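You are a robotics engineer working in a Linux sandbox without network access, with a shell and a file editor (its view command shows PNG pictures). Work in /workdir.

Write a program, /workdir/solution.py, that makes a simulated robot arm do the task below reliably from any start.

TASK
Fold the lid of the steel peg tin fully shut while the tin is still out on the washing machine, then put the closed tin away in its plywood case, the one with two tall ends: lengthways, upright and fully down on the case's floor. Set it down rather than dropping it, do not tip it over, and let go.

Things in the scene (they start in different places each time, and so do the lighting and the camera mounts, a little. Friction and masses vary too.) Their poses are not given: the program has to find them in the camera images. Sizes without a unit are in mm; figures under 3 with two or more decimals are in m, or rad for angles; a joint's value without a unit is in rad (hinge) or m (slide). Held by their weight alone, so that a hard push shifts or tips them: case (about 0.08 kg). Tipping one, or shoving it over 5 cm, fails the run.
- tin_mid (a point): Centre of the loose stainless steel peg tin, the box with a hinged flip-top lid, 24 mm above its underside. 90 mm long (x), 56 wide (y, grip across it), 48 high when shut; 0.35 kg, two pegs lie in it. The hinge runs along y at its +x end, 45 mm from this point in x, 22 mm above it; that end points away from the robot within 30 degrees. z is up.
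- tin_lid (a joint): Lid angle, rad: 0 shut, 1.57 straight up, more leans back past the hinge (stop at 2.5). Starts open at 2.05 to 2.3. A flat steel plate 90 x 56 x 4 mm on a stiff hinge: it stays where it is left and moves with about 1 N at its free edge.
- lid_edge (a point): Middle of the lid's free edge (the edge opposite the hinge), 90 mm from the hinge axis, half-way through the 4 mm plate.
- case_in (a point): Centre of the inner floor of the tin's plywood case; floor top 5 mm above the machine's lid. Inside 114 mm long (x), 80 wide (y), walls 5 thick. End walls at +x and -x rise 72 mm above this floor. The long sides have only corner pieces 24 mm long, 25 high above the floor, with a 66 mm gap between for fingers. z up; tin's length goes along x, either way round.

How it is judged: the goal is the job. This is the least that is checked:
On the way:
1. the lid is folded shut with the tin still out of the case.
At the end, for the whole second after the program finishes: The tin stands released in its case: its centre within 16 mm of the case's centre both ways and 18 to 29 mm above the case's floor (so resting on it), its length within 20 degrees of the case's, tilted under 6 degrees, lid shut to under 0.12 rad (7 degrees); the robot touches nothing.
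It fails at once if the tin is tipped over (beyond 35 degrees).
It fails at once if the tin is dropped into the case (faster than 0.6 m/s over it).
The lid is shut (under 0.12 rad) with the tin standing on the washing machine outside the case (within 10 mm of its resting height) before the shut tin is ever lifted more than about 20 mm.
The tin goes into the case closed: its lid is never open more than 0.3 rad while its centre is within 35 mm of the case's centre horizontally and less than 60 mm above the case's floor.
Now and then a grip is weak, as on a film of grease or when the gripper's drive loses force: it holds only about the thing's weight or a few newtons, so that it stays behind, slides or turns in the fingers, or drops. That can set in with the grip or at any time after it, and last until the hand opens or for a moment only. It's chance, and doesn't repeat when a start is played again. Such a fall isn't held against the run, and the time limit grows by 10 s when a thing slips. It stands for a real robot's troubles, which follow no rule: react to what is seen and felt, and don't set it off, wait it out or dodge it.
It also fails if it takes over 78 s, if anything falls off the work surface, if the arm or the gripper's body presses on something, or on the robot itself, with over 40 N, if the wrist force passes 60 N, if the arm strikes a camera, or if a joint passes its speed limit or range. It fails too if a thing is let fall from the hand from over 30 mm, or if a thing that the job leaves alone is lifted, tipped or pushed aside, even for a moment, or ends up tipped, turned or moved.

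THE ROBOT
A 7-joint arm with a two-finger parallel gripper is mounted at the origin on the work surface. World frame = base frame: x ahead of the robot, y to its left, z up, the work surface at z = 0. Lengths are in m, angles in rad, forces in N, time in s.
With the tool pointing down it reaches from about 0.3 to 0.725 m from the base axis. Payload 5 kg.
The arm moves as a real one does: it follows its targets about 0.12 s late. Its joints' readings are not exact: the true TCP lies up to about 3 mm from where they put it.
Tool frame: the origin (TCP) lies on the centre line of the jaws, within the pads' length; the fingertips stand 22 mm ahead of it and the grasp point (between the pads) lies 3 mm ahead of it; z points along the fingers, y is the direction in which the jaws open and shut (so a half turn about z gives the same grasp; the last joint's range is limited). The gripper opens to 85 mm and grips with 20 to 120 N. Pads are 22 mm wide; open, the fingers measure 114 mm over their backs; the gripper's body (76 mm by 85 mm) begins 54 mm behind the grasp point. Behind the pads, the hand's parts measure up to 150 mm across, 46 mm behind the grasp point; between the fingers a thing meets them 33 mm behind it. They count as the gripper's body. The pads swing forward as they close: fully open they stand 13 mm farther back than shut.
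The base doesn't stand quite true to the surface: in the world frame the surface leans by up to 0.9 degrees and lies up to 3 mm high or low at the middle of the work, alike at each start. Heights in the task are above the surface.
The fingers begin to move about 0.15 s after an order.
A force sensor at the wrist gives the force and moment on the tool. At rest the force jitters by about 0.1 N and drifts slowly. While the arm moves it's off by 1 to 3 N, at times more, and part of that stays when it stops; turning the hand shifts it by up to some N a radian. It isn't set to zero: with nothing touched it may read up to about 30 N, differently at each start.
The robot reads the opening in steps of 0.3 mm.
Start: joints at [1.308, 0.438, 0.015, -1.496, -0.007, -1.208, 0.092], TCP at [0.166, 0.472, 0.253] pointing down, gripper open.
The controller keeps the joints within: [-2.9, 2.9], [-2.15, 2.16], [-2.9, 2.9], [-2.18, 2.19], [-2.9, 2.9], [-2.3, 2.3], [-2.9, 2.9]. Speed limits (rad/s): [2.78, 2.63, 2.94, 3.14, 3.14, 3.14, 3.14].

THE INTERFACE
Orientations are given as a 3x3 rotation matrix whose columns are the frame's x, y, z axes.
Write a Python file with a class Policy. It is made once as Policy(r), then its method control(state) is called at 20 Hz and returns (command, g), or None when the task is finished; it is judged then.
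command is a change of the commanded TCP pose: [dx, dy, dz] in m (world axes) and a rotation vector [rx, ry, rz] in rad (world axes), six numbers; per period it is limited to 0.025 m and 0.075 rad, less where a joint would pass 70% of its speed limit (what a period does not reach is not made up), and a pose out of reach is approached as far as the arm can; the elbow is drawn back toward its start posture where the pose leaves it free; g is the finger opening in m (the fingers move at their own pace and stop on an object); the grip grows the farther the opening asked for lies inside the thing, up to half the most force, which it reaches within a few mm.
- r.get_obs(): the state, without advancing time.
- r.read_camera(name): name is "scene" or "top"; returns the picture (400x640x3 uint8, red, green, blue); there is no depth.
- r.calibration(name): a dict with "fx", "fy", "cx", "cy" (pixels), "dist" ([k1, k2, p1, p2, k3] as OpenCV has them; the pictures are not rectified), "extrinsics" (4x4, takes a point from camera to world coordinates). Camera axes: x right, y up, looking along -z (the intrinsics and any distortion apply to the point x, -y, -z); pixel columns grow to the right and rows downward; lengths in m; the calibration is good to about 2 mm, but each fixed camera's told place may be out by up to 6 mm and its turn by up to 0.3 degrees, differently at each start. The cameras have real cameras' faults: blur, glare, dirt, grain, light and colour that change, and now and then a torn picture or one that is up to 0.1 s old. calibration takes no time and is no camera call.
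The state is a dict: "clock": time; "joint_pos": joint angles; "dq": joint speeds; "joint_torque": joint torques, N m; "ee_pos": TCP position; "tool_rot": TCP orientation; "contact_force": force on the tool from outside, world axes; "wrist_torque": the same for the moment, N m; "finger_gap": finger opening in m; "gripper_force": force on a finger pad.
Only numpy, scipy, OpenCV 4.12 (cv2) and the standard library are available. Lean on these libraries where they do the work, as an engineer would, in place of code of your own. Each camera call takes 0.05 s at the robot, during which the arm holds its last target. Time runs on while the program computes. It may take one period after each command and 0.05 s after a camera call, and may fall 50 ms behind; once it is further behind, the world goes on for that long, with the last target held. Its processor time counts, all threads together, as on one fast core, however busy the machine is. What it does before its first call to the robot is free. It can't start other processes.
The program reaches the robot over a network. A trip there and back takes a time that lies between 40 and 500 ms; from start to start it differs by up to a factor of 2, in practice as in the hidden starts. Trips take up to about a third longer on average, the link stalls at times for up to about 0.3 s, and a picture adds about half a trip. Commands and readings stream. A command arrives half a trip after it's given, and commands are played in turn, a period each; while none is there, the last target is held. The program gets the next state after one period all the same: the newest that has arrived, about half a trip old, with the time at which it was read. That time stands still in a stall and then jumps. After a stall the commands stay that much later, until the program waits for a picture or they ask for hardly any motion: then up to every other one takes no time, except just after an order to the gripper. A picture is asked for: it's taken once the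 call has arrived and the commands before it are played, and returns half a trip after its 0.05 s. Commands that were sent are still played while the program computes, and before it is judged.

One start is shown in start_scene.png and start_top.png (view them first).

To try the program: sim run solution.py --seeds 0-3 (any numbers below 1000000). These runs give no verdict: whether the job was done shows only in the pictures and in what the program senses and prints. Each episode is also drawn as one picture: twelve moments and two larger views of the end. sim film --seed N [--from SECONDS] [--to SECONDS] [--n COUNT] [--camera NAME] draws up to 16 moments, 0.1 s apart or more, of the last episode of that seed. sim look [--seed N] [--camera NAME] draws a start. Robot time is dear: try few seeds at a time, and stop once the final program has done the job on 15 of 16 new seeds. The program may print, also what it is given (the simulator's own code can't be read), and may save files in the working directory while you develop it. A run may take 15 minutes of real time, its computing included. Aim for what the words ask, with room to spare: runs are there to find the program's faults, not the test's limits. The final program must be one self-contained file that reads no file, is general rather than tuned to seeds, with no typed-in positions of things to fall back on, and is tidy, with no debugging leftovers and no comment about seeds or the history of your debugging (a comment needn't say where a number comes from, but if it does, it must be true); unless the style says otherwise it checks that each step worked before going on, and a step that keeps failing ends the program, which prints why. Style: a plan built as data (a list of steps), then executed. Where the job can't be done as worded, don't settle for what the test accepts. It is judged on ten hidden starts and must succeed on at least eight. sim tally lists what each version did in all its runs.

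View /workdir/start_scene.png

View /workdir/start_top.png

```bash
cd /workdir; ls -la; sim --help; sim run --help; sim look --help; sim film --help; nproc; python3 -c "import matplotlib; print(matplotlib.__version__)"
```

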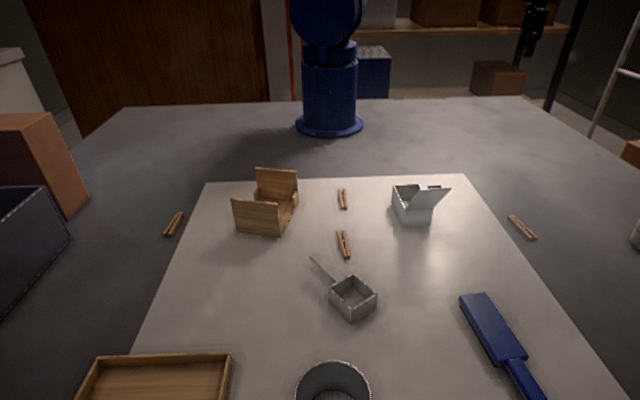

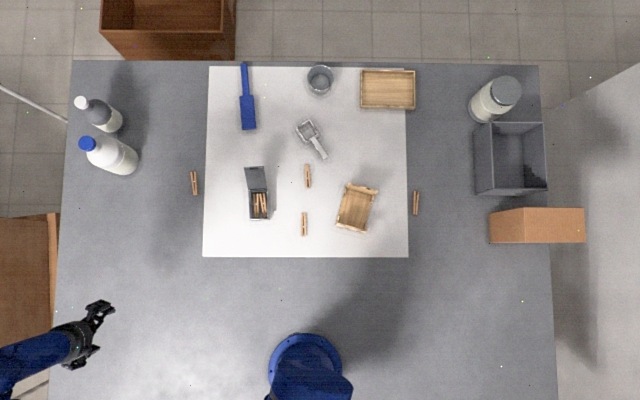

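```text
total 692
drwxr-xr-x  3 agent agent   4096 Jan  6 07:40 .
drwxr-xr-x 23 root  root    4096 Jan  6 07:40 ..
drwxr-xr-x  2 agent agent   4096 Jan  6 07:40 pics
-rw-r--r--  1 agent agent 343086 Jan  1  1970 start_scene.png
-rw-r--r--  1 agent agent 351116 Jan  1  1970 start_top.png
usage: sim [-h] {run,look,film,tally} ...

positional arguments:
  {run,look,film,tally}

options:
  -h, --help            show this help message and exit
usage: sim run [-h] [--seeds SEEDS] [--film] program

positional arguments:
  program

options:
  -h, --help     show this help message and exit
  --seeds SEEDS
  --film
usage: sim look [-h] [--seed SEED] [--camera CAMERA]

options:
  -h, --help       show this help message and exit
  --seed SEED
  --camera CAMERA
usage: sim film [-h] [--seed SEED] [--from START] [--to STOP] [--n N]
                [--camera CAMERA]

options:
  -h, --help       show this help message and exit
  --seed SEED
  --from START
  --to STOP
  --n N
  --camera CAMERA
4
Traceback (most recent call last):
  File "<string>", line 1, in <module>
    import matplotlib; print(matplotlib.__version__)
    ^^^^^^^^^^^^^^^^^
ModuleNotFoundError: No module named 'matplotlib'
```

```bash
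cd /workdir; mkdir -p data; cat > probe.py <<'E'
import numpy as np, cv2, pickle, time, os
class Policy:
    def __init__(s, r):
        s.r=r
        d={'cal':{n:r.calibration(n) for n in('scene','top')},'obs':r.get_obs(),'img':{'scene':[],'top':[]}}
        for i in range(3):
            for n in('scene','top'):
                d['img'][n].append(r.read_camera(n)); print(n,r.get_obs()['clock'])
        k=len(os.listdir('/workdir/data'))
        pickle.dump(d,open('/workdir/data/%03d.pkl'%k,'wb'))
        print(k,d['cal'],d['obs'])
    def control(s,st): return None
E
sim run probe.py --seeds 0-1; ls data pics; sim look --seed 2; sim tally
```

```text
seed 0: ran (2.16 s)
  peaks (forces smoothed over 0.04 s; joint_speed as a share of its limit): {'wrist_N': 0.03, 'joint_speed': 0.0}
  printed:
    scene 0.1167
    top 0.2583
    scene 0.3917
    top 0.55
    scene 0.6833
    top 0.8333
    1 {'scene': {'fx': 359.50000000000006, 'fy': 359.11111111111114, 'cx': 327.5388888888889, 'cy': 200.0, 'dist': array([-5.457e-02,  6.415e-02,  2.800e-04, -1.000e-05, -2.073e-02]), 'extrinsics': array([[ 0.06023012, -0.58344709,  0.8099147 ,  1.07249652],
           [ 0.99802691,  0.02078135, -0.05924878, -0.0549964 ],
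           [ 0.01773741,  0.81188523,  0.58354756,  0.46571892],
           [ 0.        ,  0.        ,  0.        ,  1.        ]])}, 'top': {'fx': 393.66, 'fy': 392.64, 'cx': 311.07, 'cy': 201.75, 'dist': array([-0.05142,  0.05377, -0.00019,  0.00067, -0.01749]), 'extrinsics': array([[-0.00731691,  0.99250649, -0.12197268,  0.37289622],
           [-0.99992998, -0.00839636, -0.00833828, -0.03656415],
           [-0.00929993,  0.12190313,  0.99249843,  1.19235689],
           [ 0.        ,  0.        ,  0.        ,  1.        ]])}} {'clock': 0.0, 'joint_pos': array([ 1.30826551,  0.43813018,  0.01513832, -1.49679697, -0.00671812,
           -1.20807124,  0.0917545 ]), 'dq': array([-1.77030302e-03, -7.20497305e-04, -1.45999298e-03, -9.28494720e-05,
            8.55602490e-04,  3.21564409e-03,  2.76739111e-04]), 'joint_torque': array([ 3.11973686e-01, -5.30760012e+01, -3.43624888e+00,  2.59180769e+01,
           -1.07420037e+00, -4.14850286e-02,  5.14657269e-03]), 'ee_pos': array([0.16553528, 0.47142023, 0.25278043]), 'tool_rot': array([[ 3.31337557e-01,  9.43512163e-01, -4.70332562e-04],
           [ 9.43511298e-01, -3.31337890e-01, -1.27773113e-03],
           [-1.36139386e-03, -2.04037754e-05, -9.99999073e-01]]), 'contact_force': array([  3.26199337,   6.28624692, -10.53052828]), 'wrist_torque': array([ 0.15030486, -0.19736501, -0.07445489]), 'gripper_force': 0.0, 'finger_gap': 0.085514}
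seed 1: ran (2.15 s)
  peaks (forces smoothed over 0.04 s; joint_speed as a share of its limit): {'wrist_N': 0.03, 'joint_speed': 0.0}
  printed:
    scene 0.1167
    top 0.2583
    scene 0.4
    top 0.5417
    scene 0.6833
    top 0.825
    0 {'scene': {'fx': 359.50000000000006, 'fy': 359.11111111111114, 'cx': 327.5388888888889, 'cy': 200.0, 'dist': array([-5.457e-02,  6.415e-02,  2.800e-04, -1.000e-05, -2.073e-02]), 'extrinsics': array([[ 0.11197942, -0.54630094,  0.83006981,  1.07549267],
           [ 0.99350444,  0.04453734, -0.1047156 , -0.07597855],
           [ 0.02023712,  0.83640404,  0.54773967,  0.42712187],
           [ 0.        ,  0.        ,  0.        ,  1.        ]])}, 'top': {'fx': 393.66, 'fy': 392.64, 'cx': 311.07, 'cy': 201.75, 'dist': array([-0.05142,  0.05377, -0.00019,  0.00067, -0.01749]), 'extrinsics': array([[-0.01999377,  0.99115795, -0.13117225,  0.3552792 ],
           [-0.99969344, -0.02173526, -0.01185797, -0.02622792],
           [-0.01460419,  0.13089495,  0.99128867,  1.21344102],
           [ 0.        ,  0.        ,  0.        ,  1.        ]])}} {'clock': 0.0, 'joint_pos': array([ 1.30830041,  0.43816217,  0.01508964, -1.49683171, -0.00670826,
           -1.20797892,  0.09168551]), 'dq': array([-1.50553737e-03, -4.80873562e-05,  1.99438914e-03,  1.47349112e-03,
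            1.08287911e-03,  1.84130367e-03,  7.95463275e-04]), 'joint_torque': array([ 3.12730743e-01, -5.30703680e+01, -3.43354078e+00,  2.59247826e+01,
           -1.06918237e+00, -3.93214745e-02,  5.05837150e-03]), 'ee_pos': array([0.16553991, 0.47142694, 0.25275569]), 'tool_rot': array([[ 3.31284258e-01,  9.43530887e-01, -4.53674898e-04],
           [ 9.43530051e-01, -3.31284569e-01, -1.25586877e-03],
           [-1.33524647e-03, -1.20063442e-05, -9.99999108e-01]]), 'contact_force': array([ 0.94073885, -5.98095886, -2.71511795]), 'wrist_torque': array([-0.06124531,  0.00878838, -0.06822298]), 'gripper_force': 0.0, 'finger_gap': 0.085514}
2 run
data:
000.pkl
001.pkl

pics:
picture: /workdir/pics/look_1.png
version 1, probe.py: 2 runs, on seeds 0-1; peak wrist force 0 N, highest fall 0 mm, largest shift of a thing to be left alone 0 mm
The program as it stands hasn't run.
```

View /workdir/pics/look_1.png

```bash
cd /workdir; sed -i 's/print(k,d.*/print(k)/; s/; print(n,r.get_obs.*//; s/k=len.*/k="%d"%int(abs(d["cal"]["top"]["extrinsics"][0,3])*1e7)/; s/%03d.pkl/%s.pkl/' probe.py; sim run probe.py --seeds 2-13 | grep -v peaks; ls data pics
```

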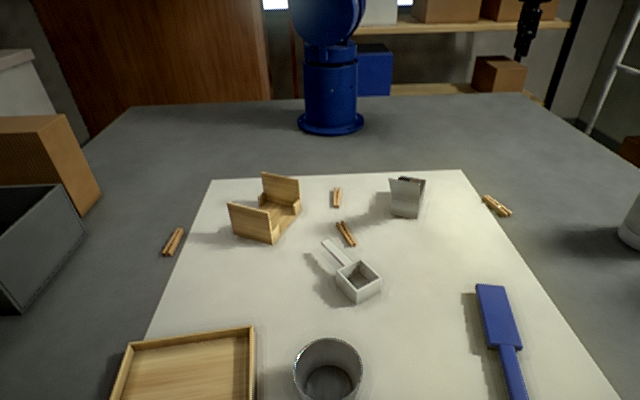

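```text
seed 2: ran (2.21 s)
  printed:
    3666799
seed 3: ran (2.22 s)
  printed:
    3797052
seed 4: ran (2.42 s)
  printed:
    3563177
seed 5: ran (2.58 s)
  printed:
    3652790
seed 6: ran (2.46 s)
  printed:
    3924333
seed 7: ran (2.24 s)
  printed:
    3521599
seed 8: ran (2.39 s)
  printed:
    3872531
seed 9: ran (2.65 s)
  printed:
    3656202
seed 10: ran (2.67 s)
  printed:
    3920315
seed 11: ran (2.18 s)
  printed:
    3621853
seed 12: ran (2.25 s)
  printed:
    3749025
seed 13: ran (2.21 s)
  printed:
    3895311
12 run
data:
000.pkl
001.pkl
3521599.pkl
3563177.pkl
3621853.pkl
3652790.pkl
3656202.pkl
3666799.pkl
3749025.pkl
3797052.pkl
3872531.pkl
3895311.pkl
3920315.pkl
3924333.pkl

pics:
look_1.png
```

```bash
cd /workdir/data; mv 001.pkl s0.pkl; mv 000.pkl s1.pkl; i=2; for k in 3666799 3797052 3563177 3652790 3924333 3521599 3872531 3656202 3920315 3621853 3749025 3895311; do mv $k.pkl s$i.pkl; i=$((i+1)); done; cd ..
cat > mont.py <<'E'
import pickle,cv2,numpy as np
for n,(x0,x1,y0,y1),s in(('top',(190,430,90,270),2),('scene',(170,510,130,330),1.45)):
    T=[]
    for i in range(14):
        d=pickle.load(open(f'data/s{i}.pkl','rb'))
        im=cv2.resize(d['img'][n][0][y0:y1,x0:x1,::-1],None,fx=s,fy=s,interpolation=cv2.INTER_CUBIC)
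        cv2.putText(im,str(i),(5,20),0,.7,(0,0,255),2);T.append(im)
    T+=[T[0]*0]*2
    cv2.imwrite(f'pics/m_{n}.png',np.vstack([np.hstack(T[i:i+4]) for i in range(0,16,4)]))
E
python3 mont.py
```

View /workdir/pics/m_top.png

View /workdir/pics/m_scene.png

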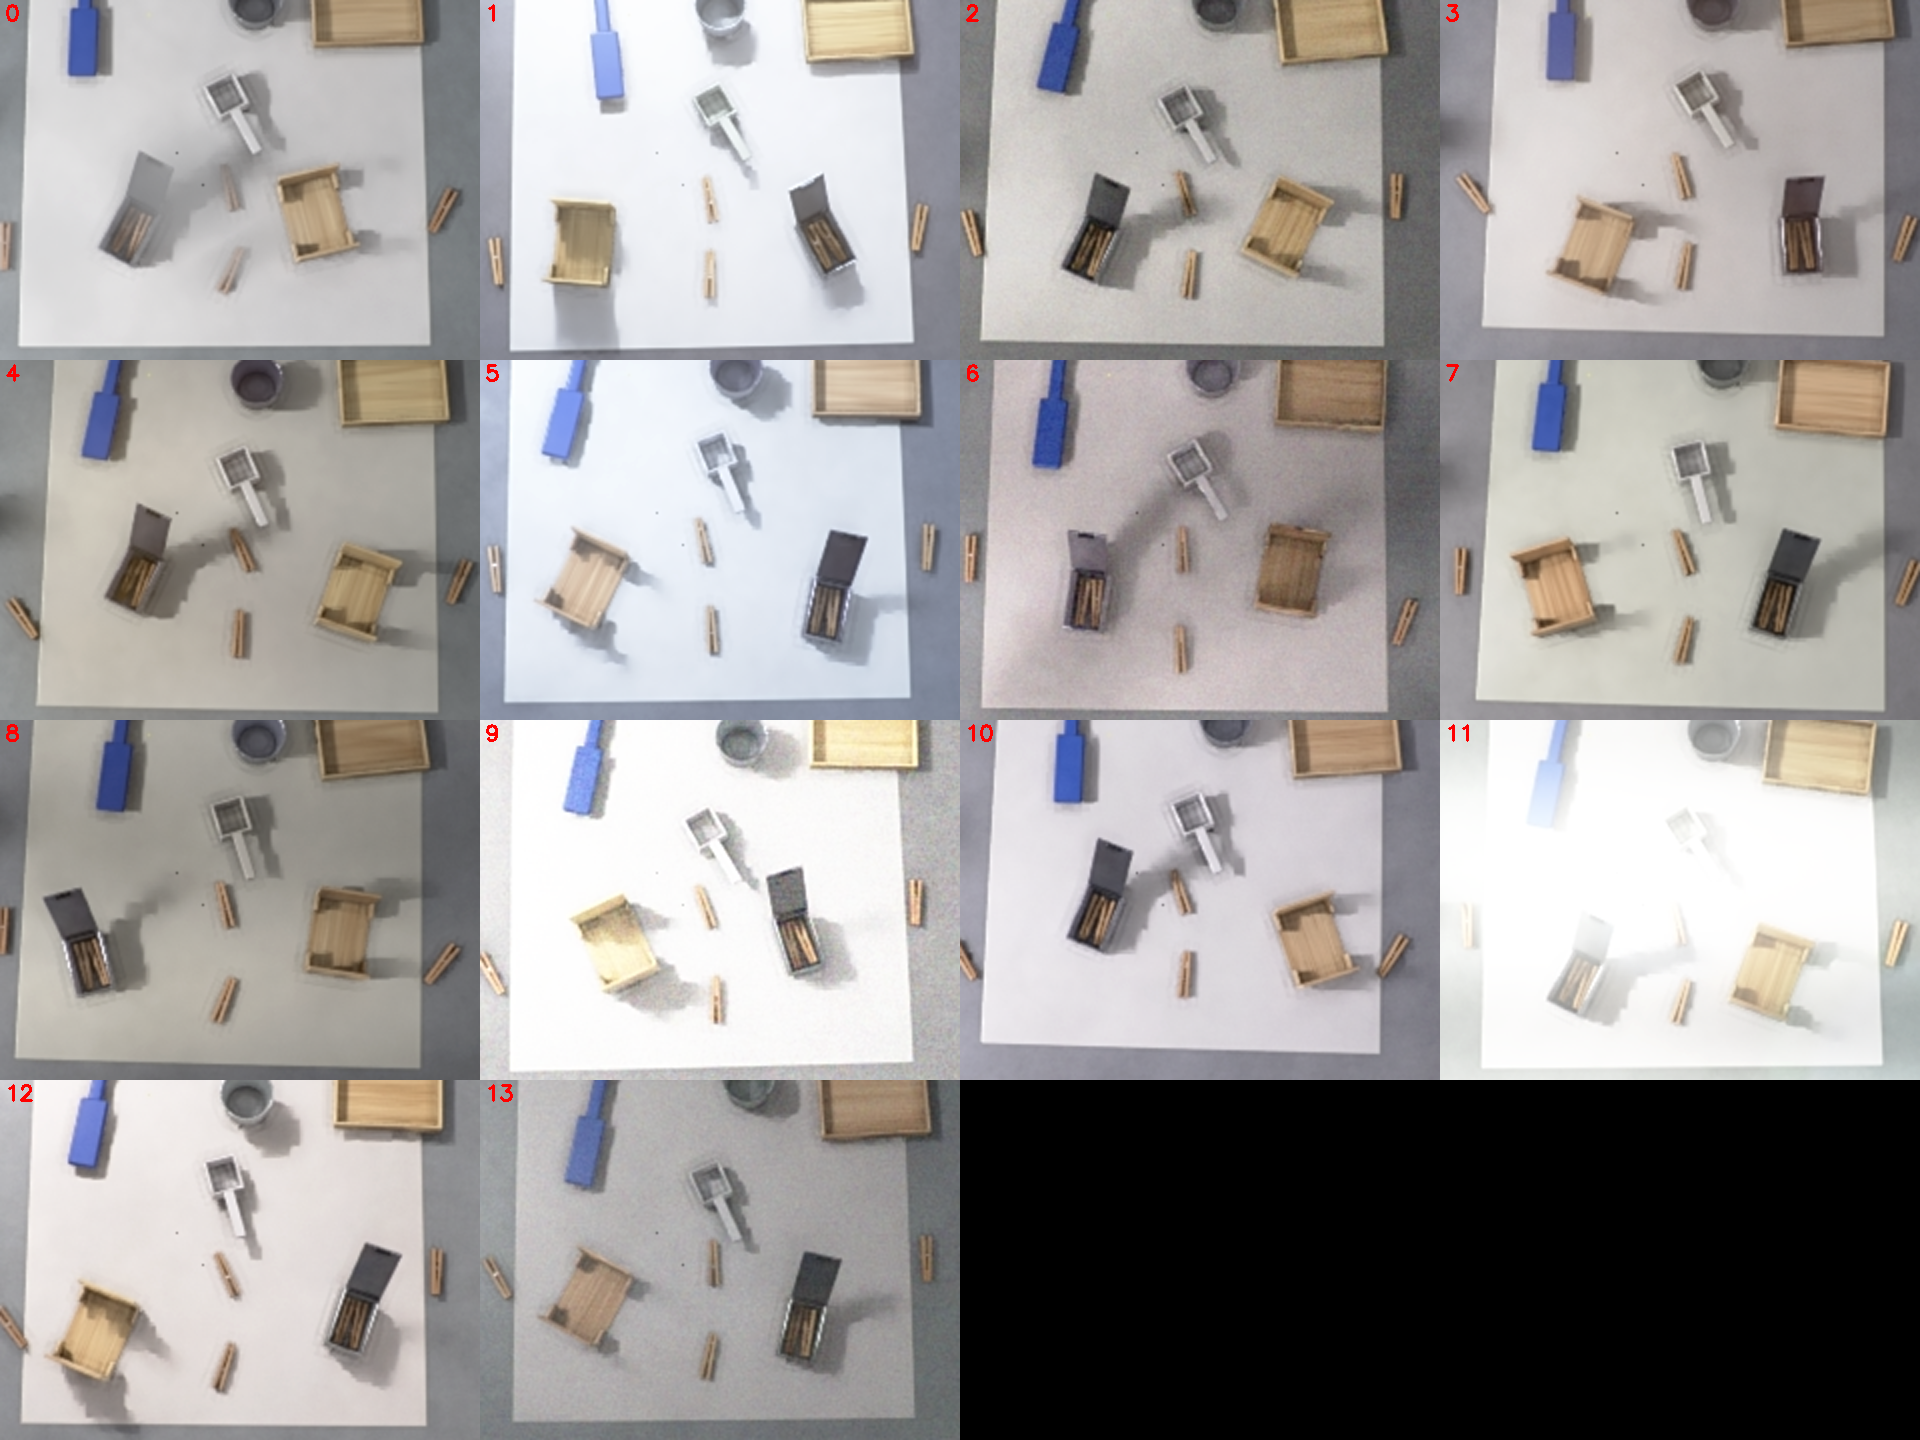

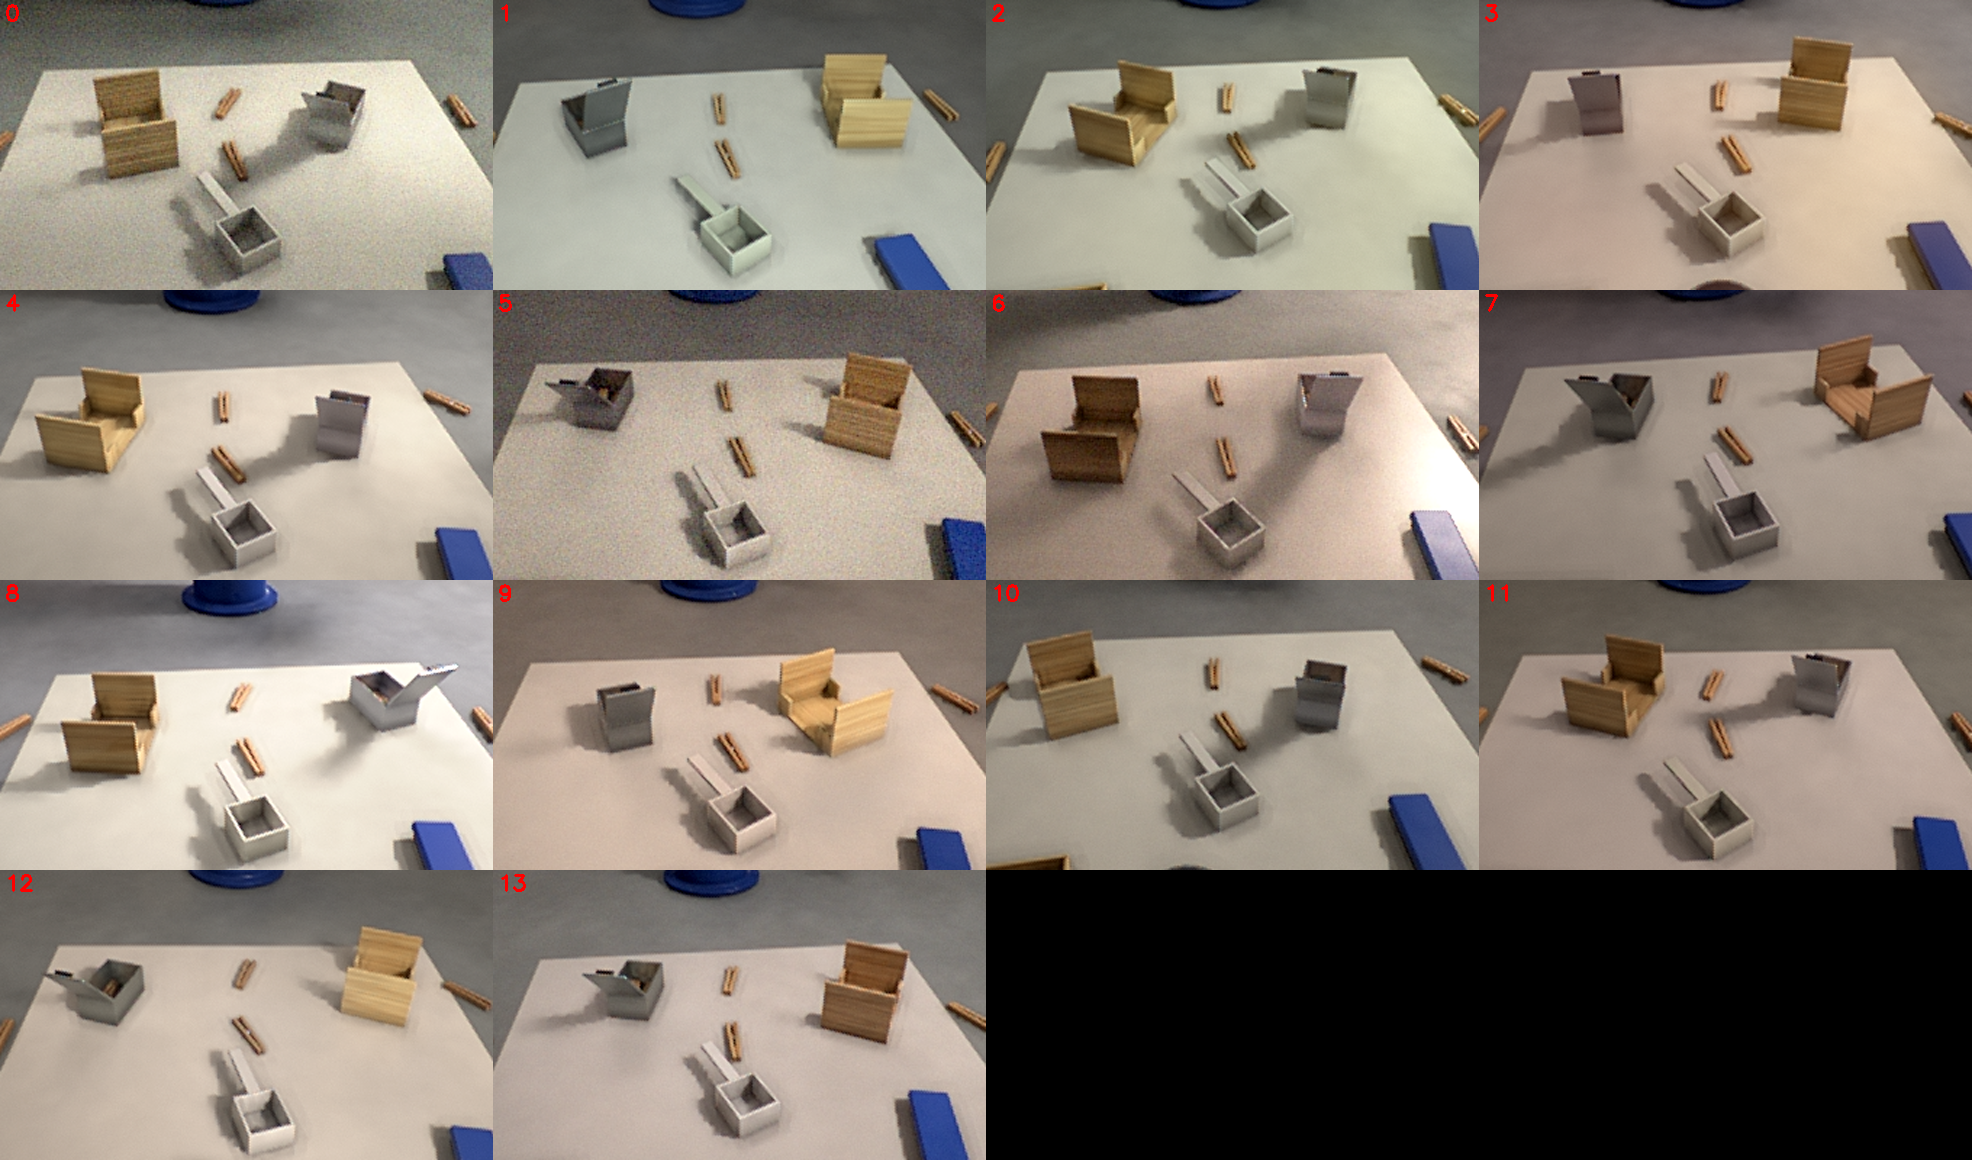

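```bash
cd /workdir; cat > z.py <<'E'
import pickle,cv2,numpy as np
def crop(i,n,cx,cy,h=45,s=6):
    d=pickle.load(open(f'data/s{i}.pkl','rb'))
    im=np.mean(d['img'][n],0).astype(np.uint8)[...,::-1]
    return cv2.resize(im[cy-h:cy+h,cx-h:cx+h],None,fx=s,fy=s,interpolation=cv2.INTER_CUBIC)
A=[crop(12,'top',372,200),crop(12,'scene',240,212),crop(8,'scene',448,212)]
B=[crop(12,'top',238,215),crop(9,'scene',408,215),crop(7,'scene',440,200)]
C=[crop(11,'top',262,212),crop(0,'top',258,195),crop(13,'top',355,205)]
cv2.imwrite('pics/z.png',np.vstack([np.hstack(A),np.hstack(B),np.hstack(C)]))
T=[]
for i in (0,11,6):
    d=pickle.load(open(f'data/s{i}.pkl','rb'));T.append(np.hstack([d['img'][n][1][...,::-1] for n in('top','scene')]))
cv2.imwrite('pics/z2.png',np.vstack(T))
E
python3 z.py
```

View /workdir/pics/z.png

View /workdir/pics/z2.png

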